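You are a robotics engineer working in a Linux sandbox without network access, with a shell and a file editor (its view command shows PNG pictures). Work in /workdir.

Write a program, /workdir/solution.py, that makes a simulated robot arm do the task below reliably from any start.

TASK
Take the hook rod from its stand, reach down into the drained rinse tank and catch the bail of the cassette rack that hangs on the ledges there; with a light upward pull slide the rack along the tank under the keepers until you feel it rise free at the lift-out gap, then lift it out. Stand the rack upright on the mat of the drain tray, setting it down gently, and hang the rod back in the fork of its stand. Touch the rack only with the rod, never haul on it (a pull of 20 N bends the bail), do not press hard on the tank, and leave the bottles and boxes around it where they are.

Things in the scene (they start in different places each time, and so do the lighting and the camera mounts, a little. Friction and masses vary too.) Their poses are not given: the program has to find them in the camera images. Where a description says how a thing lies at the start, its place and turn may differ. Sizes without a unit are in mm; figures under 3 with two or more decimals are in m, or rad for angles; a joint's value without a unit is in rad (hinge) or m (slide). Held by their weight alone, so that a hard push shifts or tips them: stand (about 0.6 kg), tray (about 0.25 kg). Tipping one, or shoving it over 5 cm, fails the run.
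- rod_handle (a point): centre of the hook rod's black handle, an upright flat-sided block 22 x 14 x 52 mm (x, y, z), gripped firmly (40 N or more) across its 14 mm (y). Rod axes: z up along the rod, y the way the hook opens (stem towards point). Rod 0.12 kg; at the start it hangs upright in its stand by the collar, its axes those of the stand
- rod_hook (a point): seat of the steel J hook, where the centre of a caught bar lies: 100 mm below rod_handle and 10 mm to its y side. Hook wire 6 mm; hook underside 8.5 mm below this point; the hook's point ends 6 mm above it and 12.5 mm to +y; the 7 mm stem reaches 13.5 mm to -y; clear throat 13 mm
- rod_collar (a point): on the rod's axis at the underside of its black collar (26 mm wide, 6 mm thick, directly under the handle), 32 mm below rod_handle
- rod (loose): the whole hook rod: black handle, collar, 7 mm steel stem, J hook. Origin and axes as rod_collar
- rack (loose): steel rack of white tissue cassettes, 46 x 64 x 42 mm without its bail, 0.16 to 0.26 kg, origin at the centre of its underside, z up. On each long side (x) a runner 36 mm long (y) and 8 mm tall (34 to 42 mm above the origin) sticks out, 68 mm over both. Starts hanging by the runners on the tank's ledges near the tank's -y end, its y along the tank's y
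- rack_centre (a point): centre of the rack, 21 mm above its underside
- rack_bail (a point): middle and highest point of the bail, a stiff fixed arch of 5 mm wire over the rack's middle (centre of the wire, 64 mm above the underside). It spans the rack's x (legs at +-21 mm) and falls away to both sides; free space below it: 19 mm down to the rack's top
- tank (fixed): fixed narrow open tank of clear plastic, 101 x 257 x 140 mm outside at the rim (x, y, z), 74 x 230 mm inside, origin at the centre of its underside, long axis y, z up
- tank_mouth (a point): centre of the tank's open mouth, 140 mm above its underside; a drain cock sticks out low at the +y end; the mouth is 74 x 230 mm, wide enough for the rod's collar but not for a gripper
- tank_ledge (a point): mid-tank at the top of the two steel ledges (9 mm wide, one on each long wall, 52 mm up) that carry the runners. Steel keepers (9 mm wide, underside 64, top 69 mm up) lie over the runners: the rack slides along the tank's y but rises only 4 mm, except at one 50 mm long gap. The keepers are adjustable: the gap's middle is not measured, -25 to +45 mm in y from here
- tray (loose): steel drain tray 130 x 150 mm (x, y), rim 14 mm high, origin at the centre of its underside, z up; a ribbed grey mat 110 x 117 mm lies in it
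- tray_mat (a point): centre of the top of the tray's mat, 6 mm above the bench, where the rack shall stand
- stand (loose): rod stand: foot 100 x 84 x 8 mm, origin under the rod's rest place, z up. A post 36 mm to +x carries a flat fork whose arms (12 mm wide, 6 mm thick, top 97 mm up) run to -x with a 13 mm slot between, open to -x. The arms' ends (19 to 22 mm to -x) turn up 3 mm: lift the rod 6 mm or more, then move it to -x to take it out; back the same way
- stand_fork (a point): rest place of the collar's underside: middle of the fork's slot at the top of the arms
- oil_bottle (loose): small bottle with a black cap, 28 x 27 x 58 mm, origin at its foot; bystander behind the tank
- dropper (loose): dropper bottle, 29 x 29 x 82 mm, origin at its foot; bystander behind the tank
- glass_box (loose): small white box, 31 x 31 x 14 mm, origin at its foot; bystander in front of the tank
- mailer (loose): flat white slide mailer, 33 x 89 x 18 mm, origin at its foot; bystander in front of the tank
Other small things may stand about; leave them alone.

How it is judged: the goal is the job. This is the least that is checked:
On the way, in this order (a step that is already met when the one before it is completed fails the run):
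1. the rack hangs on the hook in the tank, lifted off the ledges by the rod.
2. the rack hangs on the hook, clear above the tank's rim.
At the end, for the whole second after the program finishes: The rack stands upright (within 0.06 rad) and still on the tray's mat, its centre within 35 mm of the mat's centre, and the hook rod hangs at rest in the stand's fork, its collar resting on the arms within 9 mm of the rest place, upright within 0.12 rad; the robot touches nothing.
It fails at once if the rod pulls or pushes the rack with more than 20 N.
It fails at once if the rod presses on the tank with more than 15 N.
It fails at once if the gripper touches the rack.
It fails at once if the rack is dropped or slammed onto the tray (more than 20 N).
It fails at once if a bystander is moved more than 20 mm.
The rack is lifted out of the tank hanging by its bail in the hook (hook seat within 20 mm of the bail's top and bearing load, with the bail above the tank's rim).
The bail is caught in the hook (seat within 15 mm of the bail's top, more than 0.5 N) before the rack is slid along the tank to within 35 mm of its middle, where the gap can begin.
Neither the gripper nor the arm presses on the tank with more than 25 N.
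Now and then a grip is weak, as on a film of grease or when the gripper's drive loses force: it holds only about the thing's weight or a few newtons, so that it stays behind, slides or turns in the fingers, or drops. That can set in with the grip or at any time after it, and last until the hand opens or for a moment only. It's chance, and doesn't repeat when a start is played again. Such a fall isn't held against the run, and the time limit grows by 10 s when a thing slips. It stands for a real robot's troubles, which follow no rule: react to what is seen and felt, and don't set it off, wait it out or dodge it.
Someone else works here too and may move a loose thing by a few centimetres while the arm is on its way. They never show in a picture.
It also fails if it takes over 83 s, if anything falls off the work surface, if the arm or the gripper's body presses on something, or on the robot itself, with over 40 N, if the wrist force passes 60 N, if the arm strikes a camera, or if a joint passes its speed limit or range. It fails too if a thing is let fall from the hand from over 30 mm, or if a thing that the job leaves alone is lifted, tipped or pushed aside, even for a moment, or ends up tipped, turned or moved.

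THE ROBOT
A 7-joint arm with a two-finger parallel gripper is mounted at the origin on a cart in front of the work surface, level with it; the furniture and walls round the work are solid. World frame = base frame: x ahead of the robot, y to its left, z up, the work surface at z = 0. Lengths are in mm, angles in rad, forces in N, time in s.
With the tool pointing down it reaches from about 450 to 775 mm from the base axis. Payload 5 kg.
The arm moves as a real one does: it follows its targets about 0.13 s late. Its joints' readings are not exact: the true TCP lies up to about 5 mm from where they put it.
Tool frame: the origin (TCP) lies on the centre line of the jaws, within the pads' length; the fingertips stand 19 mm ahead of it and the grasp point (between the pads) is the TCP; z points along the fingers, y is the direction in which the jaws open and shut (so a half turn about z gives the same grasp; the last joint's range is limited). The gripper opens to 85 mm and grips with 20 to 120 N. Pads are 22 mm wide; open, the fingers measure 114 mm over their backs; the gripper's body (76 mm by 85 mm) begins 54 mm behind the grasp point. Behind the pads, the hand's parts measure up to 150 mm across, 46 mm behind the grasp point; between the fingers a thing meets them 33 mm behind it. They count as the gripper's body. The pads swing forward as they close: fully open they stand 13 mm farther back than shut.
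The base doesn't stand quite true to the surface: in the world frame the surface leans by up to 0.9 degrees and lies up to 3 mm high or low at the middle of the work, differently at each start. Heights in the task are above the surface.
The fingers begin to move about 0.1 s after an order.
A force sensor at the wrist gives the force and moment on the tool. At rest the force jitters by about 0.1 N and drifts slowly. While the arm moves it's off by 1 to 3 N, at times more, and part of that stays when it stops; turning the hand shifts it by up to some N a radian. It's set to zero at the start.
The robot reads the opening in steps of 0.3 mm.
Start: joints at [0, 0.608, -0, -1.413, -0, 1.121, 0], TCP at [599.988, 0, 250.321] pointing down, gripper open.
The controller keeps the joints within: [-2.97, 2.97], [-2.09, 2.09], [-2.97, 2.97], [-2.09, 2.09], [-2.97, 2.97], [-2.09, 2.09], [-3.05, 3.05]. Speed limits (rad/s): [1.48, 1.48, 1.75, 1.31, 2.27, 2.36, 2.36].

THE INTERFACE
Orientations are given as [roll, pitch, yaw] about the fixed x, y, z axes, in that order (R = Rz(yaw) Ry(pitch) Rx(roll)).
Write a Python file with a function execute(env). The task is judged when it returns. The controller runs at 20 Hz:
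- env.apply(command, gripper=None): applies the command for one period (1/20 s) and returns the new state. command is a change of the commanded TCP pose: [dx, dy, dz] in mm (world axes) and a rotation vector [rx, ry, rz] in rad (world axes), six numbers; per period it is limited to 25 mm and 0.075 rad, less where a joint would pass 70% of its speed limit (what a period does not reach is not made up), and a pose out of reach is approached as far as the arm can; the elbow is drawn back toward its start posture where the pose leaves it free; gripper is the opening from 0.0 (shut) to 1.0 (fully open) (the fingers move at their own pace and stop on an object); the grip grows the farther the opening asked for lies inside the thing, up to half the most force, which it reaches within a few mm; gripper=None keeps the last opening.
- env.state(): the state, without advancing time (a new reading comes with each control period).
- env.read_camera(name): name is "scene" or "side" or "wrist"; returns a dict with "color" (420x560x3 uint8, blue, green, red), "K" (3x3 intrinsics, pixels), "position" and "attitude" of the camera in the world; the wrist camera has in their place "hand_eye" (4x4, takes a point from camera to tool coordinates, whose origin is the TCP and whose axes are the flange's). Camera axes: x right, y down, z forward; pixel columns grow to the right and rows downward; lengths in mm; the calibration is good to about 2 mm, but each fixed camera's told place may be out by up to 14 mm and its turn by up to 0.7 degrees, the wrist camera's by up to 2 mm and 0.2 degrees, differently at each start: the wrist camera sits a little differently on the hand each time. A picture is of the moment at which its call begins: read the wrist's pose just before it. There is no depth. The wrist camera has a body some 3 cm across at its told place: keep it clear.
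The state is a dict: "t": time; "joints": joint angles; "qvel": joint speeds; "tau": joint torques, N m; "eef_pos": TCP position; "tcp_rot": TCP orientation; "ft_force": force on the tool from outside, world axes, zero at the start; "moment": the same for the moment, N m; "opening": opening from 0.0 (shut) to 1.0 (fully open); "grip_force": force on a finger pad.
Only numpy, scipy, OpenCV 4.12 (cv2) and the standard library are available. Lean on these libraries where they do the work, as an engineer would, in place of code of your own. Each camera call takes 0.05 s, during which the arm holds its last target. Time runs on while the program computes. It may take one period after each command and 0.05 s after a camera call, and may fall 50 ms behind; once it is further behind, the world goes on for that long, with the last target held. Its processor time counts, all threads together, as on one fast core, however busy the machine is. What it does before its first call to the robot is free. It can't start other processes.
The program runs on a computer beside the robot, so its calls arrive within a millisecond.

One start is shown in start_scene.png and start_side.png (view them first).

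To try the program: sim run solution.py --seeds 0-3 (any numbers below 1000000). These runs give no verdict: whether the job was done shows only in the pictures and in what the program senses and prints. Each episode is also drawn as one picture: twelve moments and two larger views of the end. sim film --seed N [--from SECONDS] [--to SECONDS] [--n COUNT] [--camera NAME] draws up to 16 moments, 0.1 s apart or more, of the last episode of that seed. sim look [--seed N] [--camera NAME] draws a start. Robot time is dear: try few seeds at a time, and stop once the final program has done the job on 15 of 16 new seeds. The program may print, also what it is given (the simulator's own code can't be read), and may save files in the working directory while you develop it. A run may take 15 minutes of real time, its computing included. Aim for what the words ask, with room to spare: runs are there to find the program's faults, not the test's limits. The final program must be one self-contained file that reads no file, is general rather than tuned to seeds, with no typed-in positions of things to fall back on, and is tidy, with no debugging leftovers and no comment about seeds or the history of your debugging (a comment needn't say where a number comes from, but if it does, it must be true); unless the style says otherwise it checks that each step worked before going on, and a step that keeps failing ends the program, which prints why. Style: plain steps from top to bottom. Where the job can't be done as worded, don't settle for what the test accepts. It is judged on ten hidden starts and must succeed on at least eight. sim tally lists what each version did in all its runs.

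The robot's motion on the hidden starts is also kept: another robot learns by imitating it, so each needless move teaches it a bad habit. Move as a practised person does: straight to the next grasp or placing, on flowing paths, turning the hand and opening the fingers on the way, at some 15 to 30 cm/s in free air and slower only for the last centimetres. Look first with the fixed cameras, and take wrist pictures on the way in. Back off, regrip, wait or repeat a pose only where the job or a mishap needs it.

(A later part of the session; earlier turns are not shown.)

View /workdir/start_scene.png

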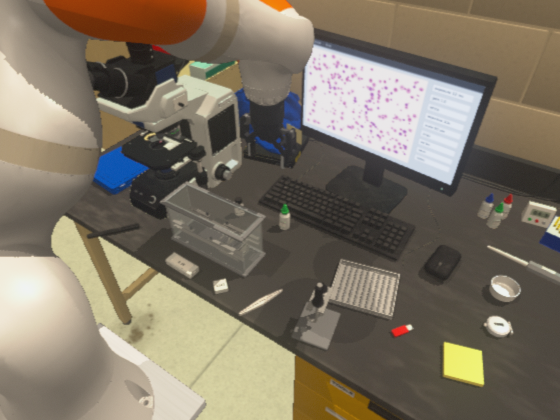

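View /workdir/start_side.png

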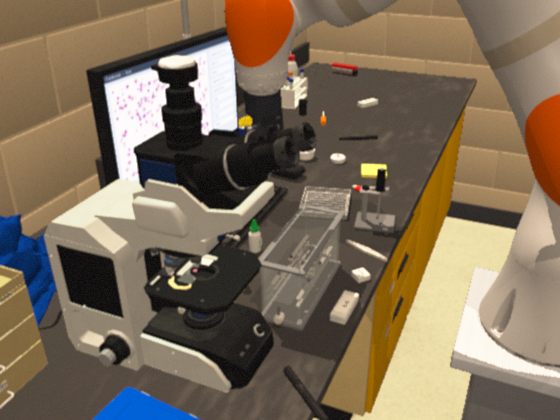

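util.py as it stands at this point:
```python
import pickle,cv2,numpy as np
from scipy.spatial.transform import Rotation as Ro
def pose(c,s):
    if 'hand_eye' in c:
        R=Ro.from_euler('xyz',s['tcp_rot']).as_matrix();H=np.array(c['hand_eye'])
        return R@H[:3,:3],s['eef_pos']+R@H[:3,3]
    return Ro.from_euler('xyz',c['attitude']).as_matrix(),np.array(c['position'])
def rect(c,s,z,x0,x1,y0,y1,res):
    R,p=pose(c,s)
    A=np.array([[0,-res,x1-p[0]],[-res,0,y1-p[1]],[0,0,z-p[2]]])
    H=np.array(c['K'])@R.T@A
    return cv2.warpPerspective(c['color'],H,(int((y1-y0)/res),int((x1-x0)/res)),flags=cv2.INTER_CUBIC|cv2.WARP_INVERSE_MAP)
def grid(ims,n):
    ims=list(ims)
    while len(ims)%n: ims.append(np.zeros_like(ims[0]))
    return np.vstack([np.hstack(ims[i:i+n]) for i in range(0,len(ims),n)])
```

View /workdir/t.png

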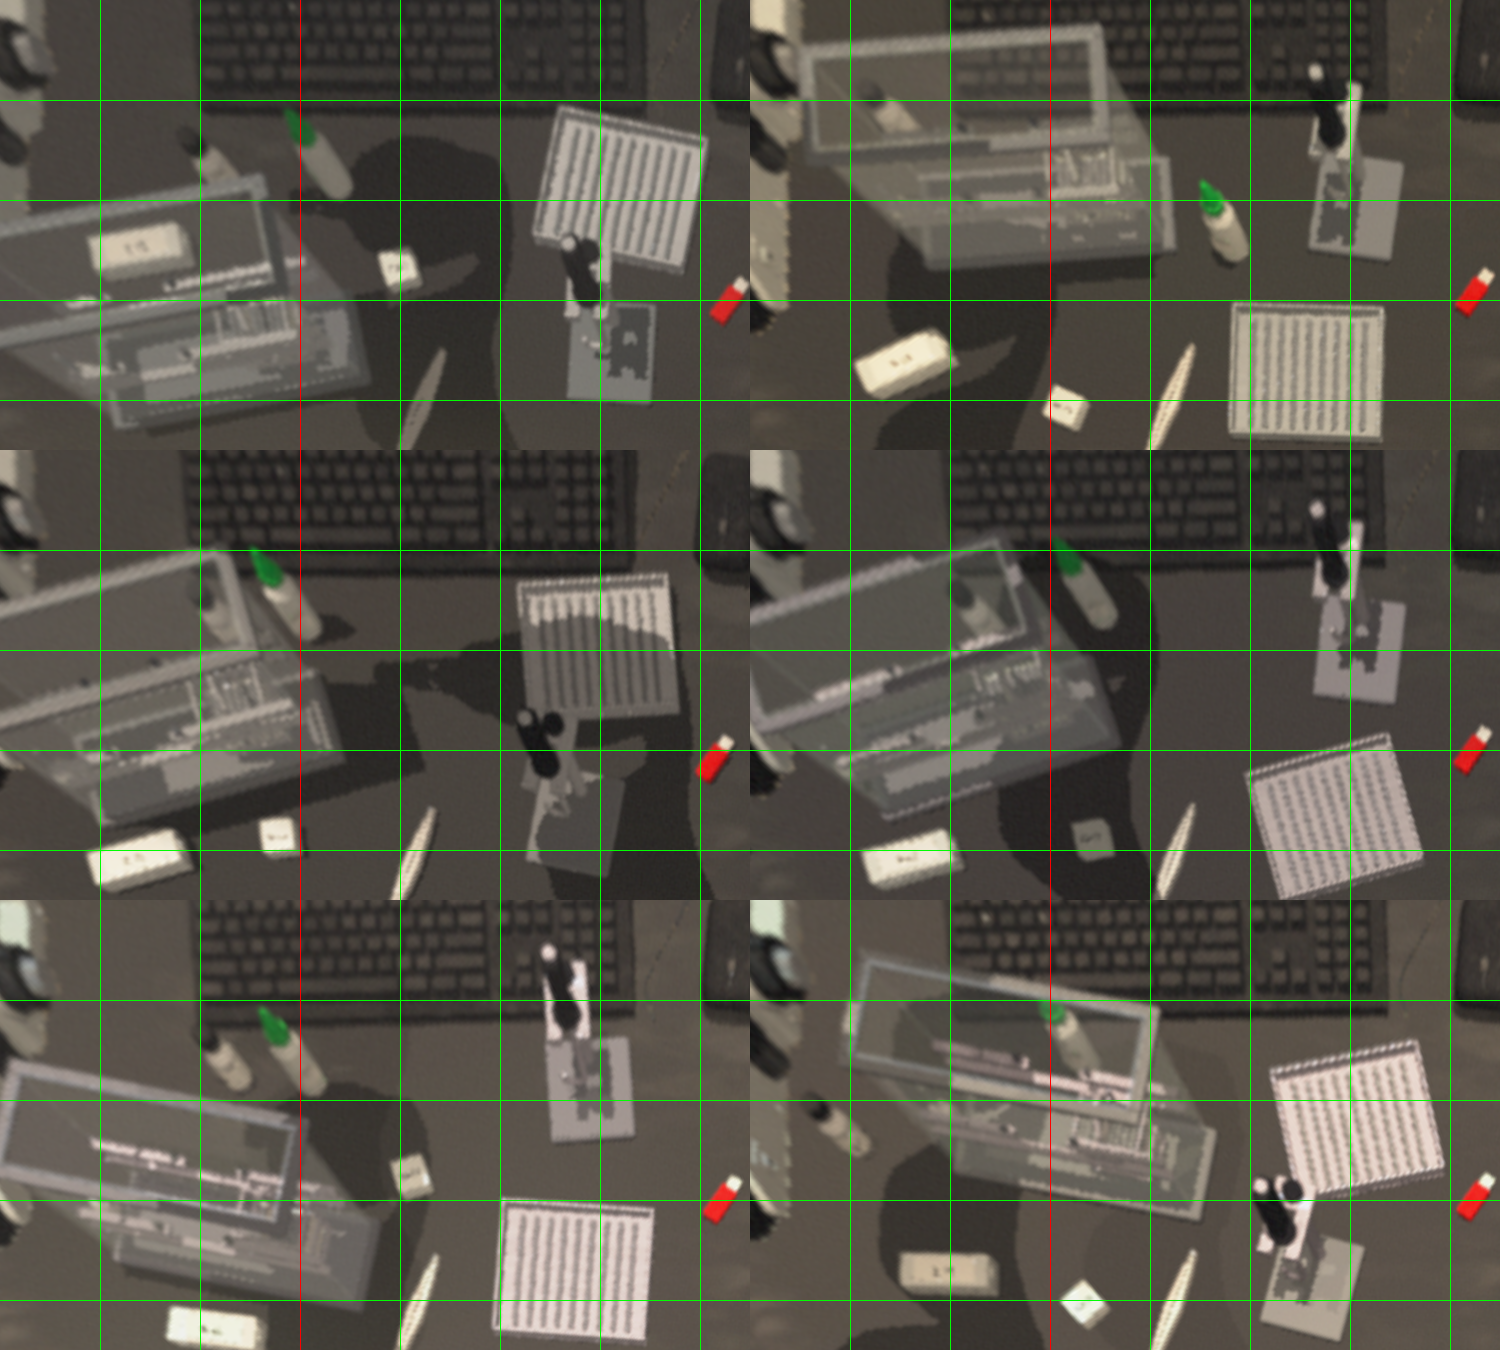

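```bash
cd /workdir; cat > plib.py <<'E'
import pickle,numpy as np,time
from scipy.spatial.transform import Rotation as Ro
class A:
    def __init__(s,env):
        s.env=env;s.s=env.state();s.p=np.array(s.s['eef_pos']);s.yaw=0.;s.log=[];s.pics=[]
    def step(s,p,yaw=None,g=None):
        yaw=s.yaw if yaw is None else yaw
        p=np.array(p,float)
        s.s=s.env.apply([*(p-s.p),0,0,yaw-s.yaw],g);s.p=p;s.yaw=yaw
        s.log.append(dict(s.s,cmd=p.copy(),cyaw=yaw))
    def go(s,p,yaw=None,v=150,g=None,wait=6):
        yaw=s.yaw if yaw is None else yaw
        p0,y0=s.p.copy(),s.yaw;p=np.array(p,float)
        n=int(max(np.linalg.norm(p-p0)/v,abs(yaw-y0)/.7)*20*1.5)+2
        for i in range(1,n+1):
            u=i/n;u=u*u*(3-2*u);s.step(p0+(p-p0)*u,y0+(yaw-y0)*u,g)
        for i in range(wait): s.step(p)
    def pic(s,name='wrist'):
        st=s.env.state();c=s.env.read_camera(name);s.pics.append((c,st))
    def save(s,f): pickle.dump((s.log,s.pics),open(f,'wb'))
E
cat > mk.sh <<'E'
cat plib.py $1 > _p.py; sim run _p.py --seeds $2
E
cat > p1.py <<'E'
def execute(env):
    a=A(env);a.pic()
    a.go([570,-20,230]);a.pic()
    a.go([540,-20,200]);a.pic()
    a.go([560,-150,260]);a.pic()
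    a.go([570,-305,260]);a.pic()
    a.go([570,-305,200]);a.pic()
    a.go([520,-305,190]);a.pic()
    a.go([430,-260,200]);a.pic()
    a.go([560,-220,200]);a.pic()
    a.save('d/p1.pkl')
E
sh mk.sh p1.py 1; python3 - <<'E'
from util import *
log,pics=pickle.load(open('d/p1.pkl','rb'))
cv2.imwrite('t.png',grid([cv2.resize(c['color'],None,fx=1.7,fy=1.7,interpolation=cv2.INTER_CUBIC) for c,s in pics[1:5]],2))
cv2.imwrite('t2.png',grid([cv2.resize(c['color'],None,fx=1.7,fy=1.7,interpolation=cv2.INTER_CUBIC) for c,s in pics[5:]],2))
np.set_printoptions(precision=2,suppress=True,linewidth=200)
for l in log[:85:2]: print(round(l['t'],2),l['cmd'],l['eef_pos']-l['cmd'],l['ft_force'],l['tcp_rot']*1000)
E
```

View /workdir/t.png

View /workdir/t2.png

```text
seed 1: ran (12.15 s)
  peaks (forces smoothed over 0.04 s; joint_speed as a share of its limit): {'wrist_N': 1.16, 'joint_speed': 0.33}
seed 1 drawn, picture: /workdir/pics/film_19_1.png
1 run
0.1 [599.14  -0.56 249.75] [0.85 0.53 0.56] [0.43 0.12 0.21] [3141.59   -0.08    0.01]
0.2 [593.51  -4.32 245.93] [5.2  3.5  3.49] [1.09 0.7  0.4 ] [-3141.55    -0.12     0.12]
0.3 [584.99 -10.   240.16] [9.   6.02 6.03] [0.8  0.95 0.66] [-3141.48    -0.25     0.2 ]
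0.4 [576.48 -15.68 234.39] [9.94 6.57 6.65] [0.46 0.26 0.81] [-3141.57    -0.11     0.13]
0.5 [570.84 -19.44 230.57] [7.54 4.94 5.05] [-0.44  0.4   0.17] [3141.58    0.09   -0.02]
0.6 [570. -20. 230.] [2.65 1.69 1.8 ] [-0.54 -0.35 -0.79] [3141.54    0.29   -0.19]
0.7 [570. -20. 230.] [0.63 0.33 0.46] [-0.07  0.12 -0.55] [3141.52    0.09   -0.15]
0.8 [570. -20. 230.] [0.13 0.07 0.11] [-0.11  0.27 -0.29] [3141.58    0.05   -0.07]
0.95 [569.16 -20.   229.16] [0.84 0.01 0.85] [0.16 0.43 0.02] [-3141.58    -0.02    -0.01]
1.05 [563.52 -20.   223.52] [5.23 0.01 5.19] [ 0.76 -0.13  1.25] [3141.58   -0.2     0.02]
1.15 [555. -20. 215.] [ 9.04 -0.    8.93] [ 0.31  0.03 -0.13] [3141.58   -0.37    0.01]
1.25 [546.48 -20.   206.48] [ 9.96 -0.01  9.82] [0.42 0.17 0.34] [3141.59   -0.18    0.01]
1.35 [540.84 -20.   200.84] [7.54 0.   7.44] [-0.43 -0.02 -0.3 ] [-3141.58     0.11     0.01]
1.45 [540. -20. 200.] [ 2.62 -0.    2.63] [-0.2   0.55 -1.21] [-3141.58     0.4     -0.03]
1.55 [540. -20. 200.] [ 0.61 -0.01  0.63] [ 0.29  0.37 -0.02] [-3141.59     0.19    -0.02]
1.65 [540. -20. 200.] [ 0.12 -0.    0.13] [0.28 0.53 0.06] [-3141.59     0.1     -0.01]
1.8 [540.07 -20.42 200.2 ] [-0.05  0.41 -0.18] [0.29 0.31 0.17] [-3141.59     0.03     0.01]
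1.9 [540.56 -23.64 201.68] [-0.47  3.   -1.37] [0.53 0.68 0.02] [-3141.55     0.09     0.12]
2.0 [541.48 -29.63 204.44] [-0.95  6.18 -2.83] [ 0.17  0.95 -0.09] [-3141.48     0.1      0.17]
2.1 [542.76 -37.93 208.28] [-1.38  9.03 -4.15] [ 0.08  0.97 -0.46] [-3141.52     0.12     0.22]
2.2 [544.32 -48.08 212.96] [-1.71 11.39 -5.24] [ 0.66  0.98 -1.  ] [-3141.54     0.09     0.19]
2.3 [546.09 -59.62 218.28] [-1.97 13.21 -6.08] [ 0.61  1.04 -0.15] [-3141.55     0.08     0.13]
2.4 [548.01 -72.08 224.04] [-2.14 14.49 -6.67] [0.33 0.24 0.52] [-3141.57     0.07     0.12]
2.5 [550. -85. 230.] [-2.23 15.2  -7.01] [ 0.3   0.87 -0.23] [-3141.59     0.04     0.05]
2.6 [551.99 -97.92 235.96] [-2.25 15.37 -7.09] [-0.22  0.83 -0.07] [-3141.59     0.02     0.  ]
2.7 [ 553.91 -110.38  241.72] [-2.19 14.98 -6.92] [ 0.04 -0.08  0.49] [3141.58    0.01   -0.03]
2.8 [ 555.68 -121.92  247.04] [-2.04 14.06 -6.49] [0.02 0.13 0.62] [3141.58   -0.01   -0.06]
2.9 [ 557.24 -132.07  251.72] [-1.83 12.56 -5.8 ] [-0.43  0.4  -0.12] [3141.55   -0.05   -0.09]
3.0 [ 558.52 -140.37  255.56] [-1.53 10.52 -4.87] [-0.45 -0.34 -0.04] [3141.54   -0.06   -0.13]
3.1 [ 559.44 -146.36  258.32] [-1.16  7.92 -3.68] [-0.15 -0.18 -0.03] [3141.53   -0.08   -0.17]
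3.2 [ 559.93 -149.58  259.8 ] [-0.7   4.78 -2.23] [ 0.75 -0.28 -0.07] [3141.5    -0.09   -0.19]
3.3 [ 560. -150.  260.] [-0.22  1.52 -0.73] [-0.14 -0.45  0.18] [3141.47   -0.1    -0.19]
3.4 [ 560. -150.  260.] [-0.05  0.33 -0.17] [-0.11  0.13  0.35] [3141.56   -0.04   -0.11]
3.5 [ 560. -150.  260.] [-0.01  0.06 -0.04] [ 0.    0.63 -0.06] [3141.58   -0.01   -0.05]
3.65 [ 560.03 -150.42  260.  ] [-0.03  0.41  0.  ] [ 0.    0.7  -0.13] [3141.59    0.01   -0.01]
3.75 [ 560.23 -153.61  260.  ] [-0.18  2.97  0.01] [ 0.55  1.27 -0.39] [-3141.56     0.01     0.12]
3.85 [ 560.62 -159.6   260.  ] [-0.38  6.11  0.02] [ 0.24  1.25 -0.4 ] [-3141.59     0.01     0.12]
3.95 [ 561.16 -167.96  260.  ] [-0.54  9.1   0.02] [-0.48  0.7  -0.89] [-3141.49    -0.02     0.17]
4.05 [ 561.83 -178.3   260.  ] [-0.69 11.57  0.02] [ 0.13  1.3  -0.01] [-3141.54     0.       0.18]
4.15 [ 562.59 -190.19  260.  ] [-0.8  13.57  0.02] [0.26 0.54 0.35] [-3141.55     0.       0.13]
4.25 [ 563.43 -203.21  260.  ] [-0.88 15.08  0.02] [-0.07  0.01 -0.23] [-3141.56     0.       0.11]
4.35 [ 564.32 -216.96  260.  ] [-0.93 16.1   0.02] [0.18 0.54 0.22] [-3141.57     0.       0.07]
4.45 [ 565.23 -231.02  260.  ] [-0.96 16.62  0.02] [-0.08  0.11  0.32] [-3141.57     0.01     0.04]
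```

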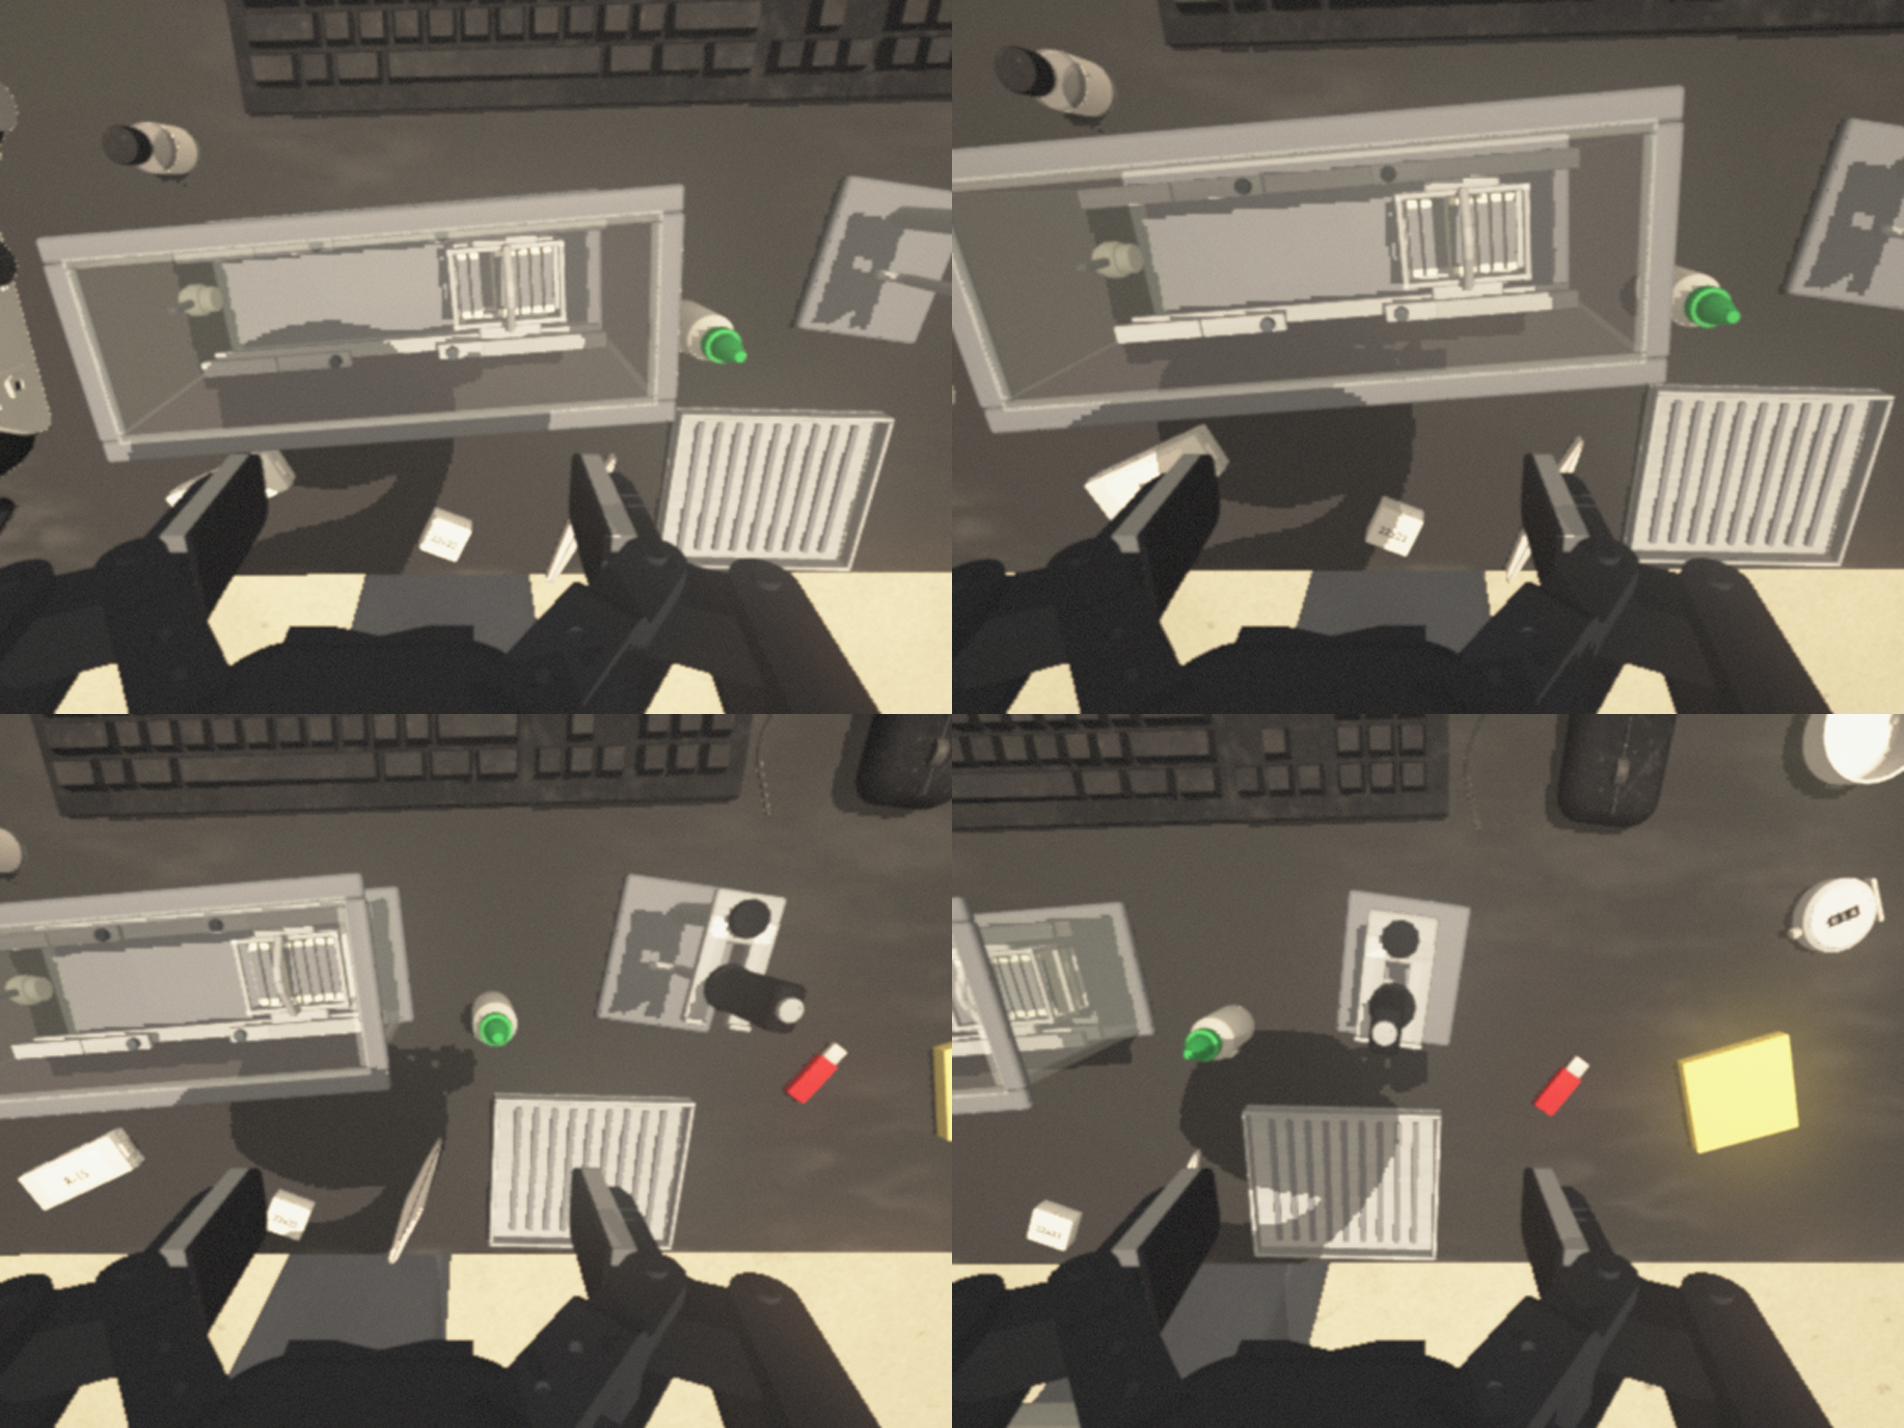

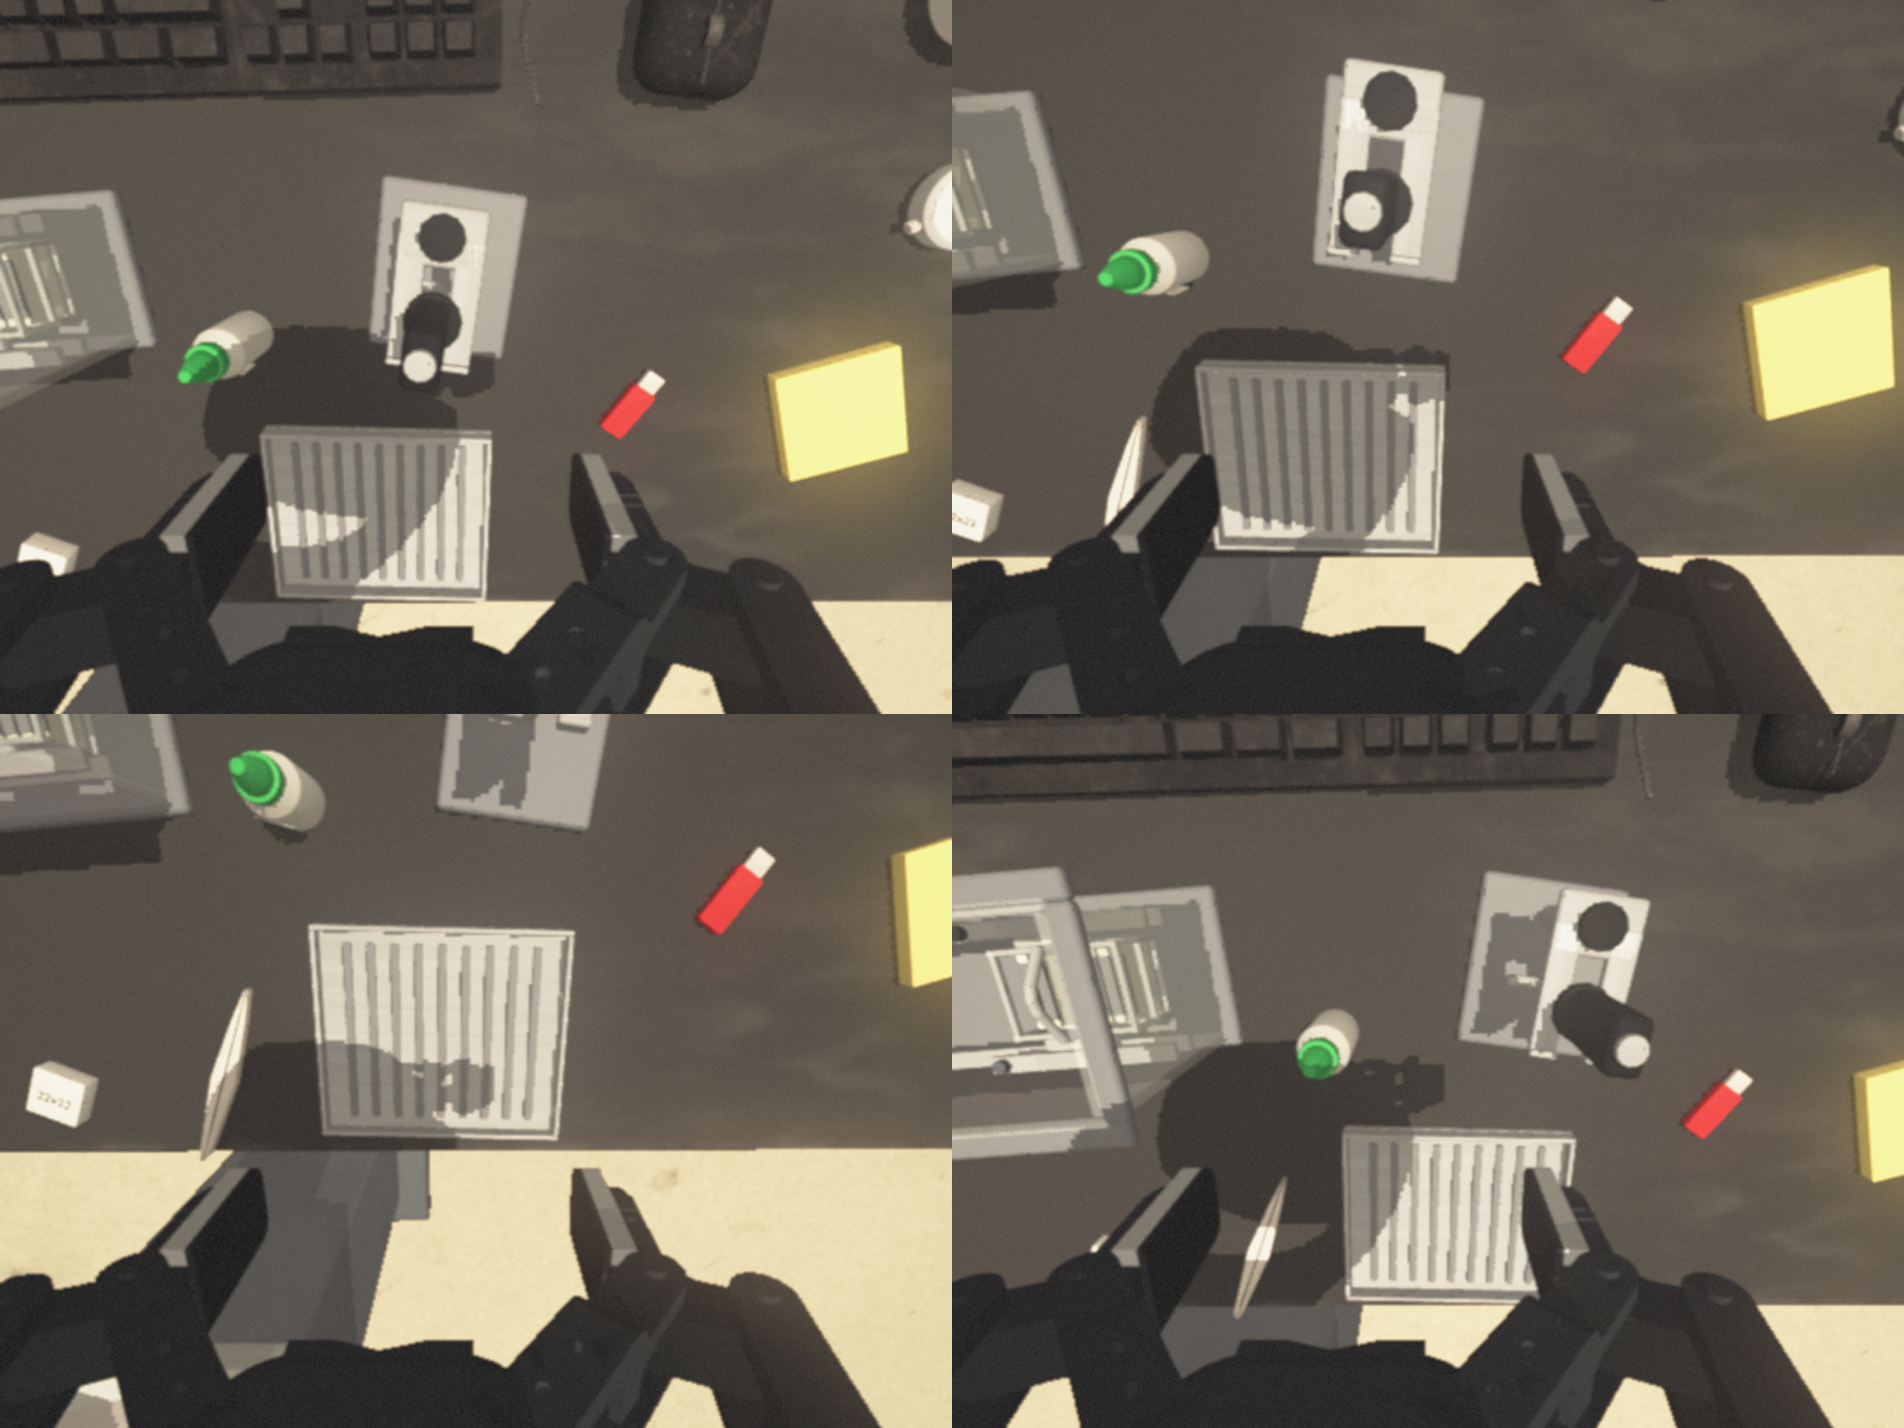

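```bash
cd /workdir; cat > vis0.py <<'E'
import cv2, numpy as np
from scipy.spatial.transform import Rotation
from scipy.ndimage import map_coordinates
cv2.setNumThreads(1)

def rot_z(a):
    c, s = np.cos(a), np.sin(a)
    return np.array([[c, -s, 0], [s, c, 0], [0, 0, 1.0]])

def edge(a, b, z, dark, step=5.0, weight=1.0):
    """Samples of a level edge from a to b; `dark` points to its darker side. Rows: x, y, z, nx, ny, weight."""
    n = max(1, round(np.hypot(b[0] - a[0], b[1] - a[1]) / step))
    u = (np.arange(n)[:, None] + 0.5) / n
    return np.hstack([np.add(a, u * np.subtract(b, a)), np.tile([z, *dark, weight], (n, 1))])

def box(x0, x1, y0, y1, z, sign=1, **kw):
    """Outline of a level rectangle, brighter (sign 1) or darker (sign -1) than what is round it."""
    return np.vstack([edge((x0, y0), (x0, y1), z, (-sign, 0), **kw), edge((x1, y0), (x1, y1), z, (sign, 0), **kw),
                      edge((x0, y0), (x1, y0), z, (0, -sign), **kw), edge((x0, y1), (x1, y1), z, (0, sign), **kw)])

def disc(x, y, z, r, sign=1, n=16, weight=1.0):
    a = np.arange(n) * 2 * np.pi / n
    c, s = np.cos(a), np.sin(a)
    return np.column_stack([x + r * c, y + r * s, np.full(n, z), sign * c, sign * s, np.full(n, weight)])

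class View:
    def __init__(self, shot, state):
        self.K = np.array(shot["K"])
        if "hand_eye" in shot:
            tool = Rotation.from_euler("xyz", state["tcp_rot"]).as_matrix()
            eye = np.array(shot["hand_eye"])
            self.R, self.p = tool @ eye[:3, :3], state["eef_pos"] + tool @ eye[:3, 3]
        else:
            self.R, self.p = Rotation.from_euler("xyz", shot["attitude"]).as_matrix(), np.array(shot["position"])
        self.color = shot["color"]
        self.gray = cv2.cvtColor(shot["color"], cv2.COLOR_BGR2GRAY).astype(np.float32)
        self.log = np.log(self.gray + 15)

    def project(self, pts):
        q = (pts - self.p) @ (self.K @ self.R.T).T
        return q[..., :2] / q[..., 2:]

    def top_down(self, corner, z, res, size, img=None):
        """The level plane at height z as a map: columns run along x, rows along y."""
        plane = np.column_stack([[res, 0, 0], [0, res, 0], np.array([*corner, z]) - self.p])
        return cv2.warpPerspective(self.log if img is None else img, self.K @ self.R.T @ plane, size,
                                   flags=cv2.INTER_LINEAR | cv2.WARP_INVERSE_MAP, borderMode=cv2.BORDER_REPLICATE)

    def sample(self, img, px):
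        px = px.astype(np.float32)
        return cv2.remap(img, px[..., 0], px[..., 1], cv2.INTER_LINEAR, borderMode=cv2.BORDER_REPLICATE)

def search(view, model, centre, reach, yaws, res):
    bins = 24
    nx, ny = (2 * int(r / res) + 1 for r in reach)
    pad = int(np.hypot(model[:, 0], model[:, 1]).max() / res) + 2
    first = np.array(centre[:2]) - res * np.array([nx // 2, ny // 2])
    slopes, maps = {}, {}
    for z in np.unique(model[:, 2]):
        flat = view.top_down(first - pad * res, centre[2] + z, res, (nx + 2 * pad, ny + 2 * pad))
        gx, gy = cv2.Sobel(flat, -1, 1, 0, scale=1 / 8), cv2.Sobel(flat, -1, 0, 1, scale=1 / 8)
        size = cv2.magnitude(gx, gy) + 0.03
        slopes[z] = gx / size, gy / size
    def response(z, k):
        if (z, k) not in maps:
            a = k * 2 * np.pi / bins
            r = np.maximum(cv2.addWeighted(slopes[z][0], -np.cos(a), slopes[z][1], -np.sin(a), 0), 0)
            maps[z, k] = r * r
        return maps[z, k]
    best = (-1, None)
    for yaw in yaws:
        at = np.rint(model[:, :2] @ rot_z(yaw)[:2, :2].T / res).astype(int) + pad
        ks = np.rint((np.arctan2(model[:, 4], model[:, 3]) + yaw) * bins / (2 * np.pi)).astype(int) % bins
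        total = np.zeros((ny, nx), np.float32)
        for (i, j), z, k in zip(at.tolist(), model[:, 2].tolist(), ks.tolist()):
            total += response(z, k)[j:j + ny, i:i + nx]
        _, top, _, where = cv2.minMaxLoc(total)
        if top > best[0]:
            best = top, np.array([*(first + res * np.array(where)), centre[2], yaw])
    return best[1], best[0] / len(model)

def measure(view, model, pose, span):
    R = rot_z(pose[3])
    pts = model[:, :3] @ R.T + pose[:3]
    nrm = model[:, 3:5] @ R[:, :2].T
    px = view.project(pts)
    t = view.project(pts + np.cross([0, 0, 1], nrm)) - px
    n = np.column_stack([t[:, 1], -t[:, 0]]) / np.linalg.norm(t, axis=1)[:, None]
    n *= np.sign(np.sum(n * (view.project(pts + nrm) - px), 1))[:, None]
    offs = np.arange(-span - 1, span + 1.01, 0.5)
    line = px[:, None] + offs[:, None] * n[:, None]
    side = n[:, None, ::-1] * [1, -1]
    prof = sum(view.sample(view.gray, line + k * side) for k in (-1, 0, 1)) / 3
    drop = prof[:, :-2] - prof[:, 2:]
    rel = drop / (prof[:, 1:-1] + 15)
    peak = (drop[:, 1:-1] >= drop[:, :-2]) & (drop[:, 1:-1] > drop[:, 2:])
    merit = peak * np.minimum(rel[:, 1:-1], 0.12) / (1 + (offs[2:-2] / span) ** 2)
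    k = merit.argmax(1); rows = np.arange(len(k))
    a, b, c = drop[rows, k], drop[rows, k + 1], drop[rows, k + 2]
    off = offs[k + 2] + 0.25 * (a - c) / np.minimum(a - 2 * b + c, -1e-6)
    inside = (px > 3).all(1) & (px < np.array(view.gray.shape[::-1]) - 4).all(1)
    ok = inside & (merit[rows, k] > 0.02)
    return px, n, np.where(ok, off, 0), ok, inside, pts

def refine(views, model, pose, spans=(4, 3, 2, 2), z_sigma=3.0):
    pose = np.array(pose, float); z0 = pose[2]
    for span in spans:
        J, r, w, seen = [], [], [], 0
        for view in views:
            px, n, off, ok, inside, pts = measure(view, model, pose, span)
            arm = np.cross([0, 0, 1], pts - pose[:3]) / 100
            J.append(np.column_stack([np.sum(n * (view.project(pts + d) - px), 1) for d in (*np.eye(3), arm)]))
            r.append(off); w.append(ok * model[:, 5]); seen += inside.sum()
        J, r, w = np.vstack(J), np.hstack(r), np.hstack(w)
        step = np.zeros(4)
        prior = np.diag([1e-2, 1e-2, 4 / z_sigma ** 2, 1e-2])
        for _ in range(5):
            e = r - J @ step
            ww = w / (1 + (e / (span / 3)) ** 2) ** 2
            step = np.linalg.solve(J.T @ (J * ww[:, None]) + prior, J.T @ (ww * r) + prior @ [0, 0, z0 - pose[2], 0])
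        pose += step * [1, 1, 1, 0.01]
    return pose, np.sum((w > 0) & (abs(r - J @ step) < 1)) / len(r)

def draw(view,model,pose,scale=2,im=None,col=None):
    if im is None: im=cv2.resize(view.color,None,fx=scale,fy=scale,interpolation=cv2.INTER_CUBIC)
    px,n,off,ok,ins,_=measure(view,model,pose,2)
    for p,o,k in zip(px,off,ok):
        cv2.circle(im,tuple(np.rint(((p+.5)*scale-.5)*8).astype(int).tolist()),8,col or ((0,255,0) if k and abs(o)<1 else (0,0,255)),-1,cv2.LINE_AA,3)
    return im
def obj_rect(view,pose,z,hx,hy,res=.2):
    R=rot_z(pose[3])
    A=np.column_stack([R@[0,-res,0],R@[-res,0,0],R@[hx,hy,z]+pose[:3]-view.p])
    im=cv2.warpPerspective(view.color,view.K@view.R.T@A,(int(2*hy/res),int(2*hx/res)),flags=cv2.INTER_CUBIC|cv2.WARP_INVERSE_MAP)
    ov=im.copy()
    for x in range(-(hx//10)*10,hx+1,10): cv2.line(ov,(0,int((hx-x)/res)),(9999,int((hx-x)/res)),(0,255,0) if x else (0,0,255))
    for y in range(-(hy//10)*10,hy+1,10): cv2.line(ov,(int((hy-y)/res),0),(int((hy-y)/res),9999),(0,255,0) if y else (0,0,255))
    return cv2.addWeighted(im,.6,ov,.4,0)
E
python3 - <<'E'
from util import grid,pickle
from vis0 import *
log,pics=pickle.load(open('d/p1.pkl','rb'))
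V=[View(*p) for p in pics]
foot=box(-50,50,-42,42,8)
p,s=search(V[4],foot,(590,-305,0),(50,50),np.arange(-.6,.6,.05),2);print(p,s)
for i in (3,4,5,6,8): print(refine([V[i]],foot,p))
p,s=refine([V[i] for i in (3,4,5,6,8)],foot,p);print(p,s)
ims=[obj_rect(V[i],p,z,60,45) for z in (8,97) for i in (3,5,6,8)]
cv2.imwrite('t.png',grid(ims,4))
rim=np.vstack([box(-50.5,50.5,-128.5,128.5,140,step=8)])
p,s=search(V[0],rim,(590,0,0),(80,80),np.arange(-.6,.6,.03),2);print(p,s)
for i in (0,1,2,3): print(refine([V[i]],rim,p))
p,s=refine(V[:4],rim,p);print(p,s)
ims=[obj_rect(V[i],p,z,60,140,.3) for z in (140,60,4) for i in (2,3)]
cv2.imwrite('t2.png',grid(ims,2))
E
```

View /workdir/t.png

View /workdir/t2.png

```text
[ 5.96e+02 -3.03e+02  0.00e+00 -1.50e-01] 0.6420042708113387
(array([ 5.96633676e+02, -3.02663923e+02, -1.51864129e+00, -1.38388554e-01]), np.float64(0.8378378378378378))
(array([ 5.96257030e+02, -3.02102791e+02, -1.42235555e+00, -1.38023732e-01]), np.float64(0.9324324324324325))
(array([ 5.96433166e+02, -3.02056587e+02, -1.51805188e+00, -1.37463380e-01]), np.float64(0.8378378378378378))
(array([ 5.96908874e+02, -3.02093179e+02, -1.90847783e+00, -1.38872471e-01]), np.float64(0.8648648648648649))
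(array([ 5.96583891e+02, -3.02574873e+02, -9.60084072e-01, -1.37656208e-01]), np.float64(0.7027027027027027))
[ 5.96571489e+02 -3.02260131e+02 -1.61210501e+00 -1.39183832e-01] 0.8378378378378378
[5.88e+02 8.00e+00 0.00e+00 9.00e-02] 0.5680130852593316
(array([5.87881252e+02, 8.72776280e+00, 5.25097533e-01, 7.99139684e-02]), np.float64(0.8888888888888888))
(array([5.88329607e+02, 8.76371824e+00, 8.70230108e-01, 8.08128362e-02]), np.float64(0.7888888888888889))
(array([5.88329283e+02, 8.42307866e+00, 5.00725582e-01, 8.07341330e-02]), np.float64(0.7777777777777778))
(array([5.88062900e+02, 8.88453148e+00, 3.34858074e-01, 8.05559147e-02]), np.float64(0.6222222222222222))
[5.88246867e+02 8.74664021e+00 8.42106239e-01 8.04787280e-02] 0.7944444444444444
```

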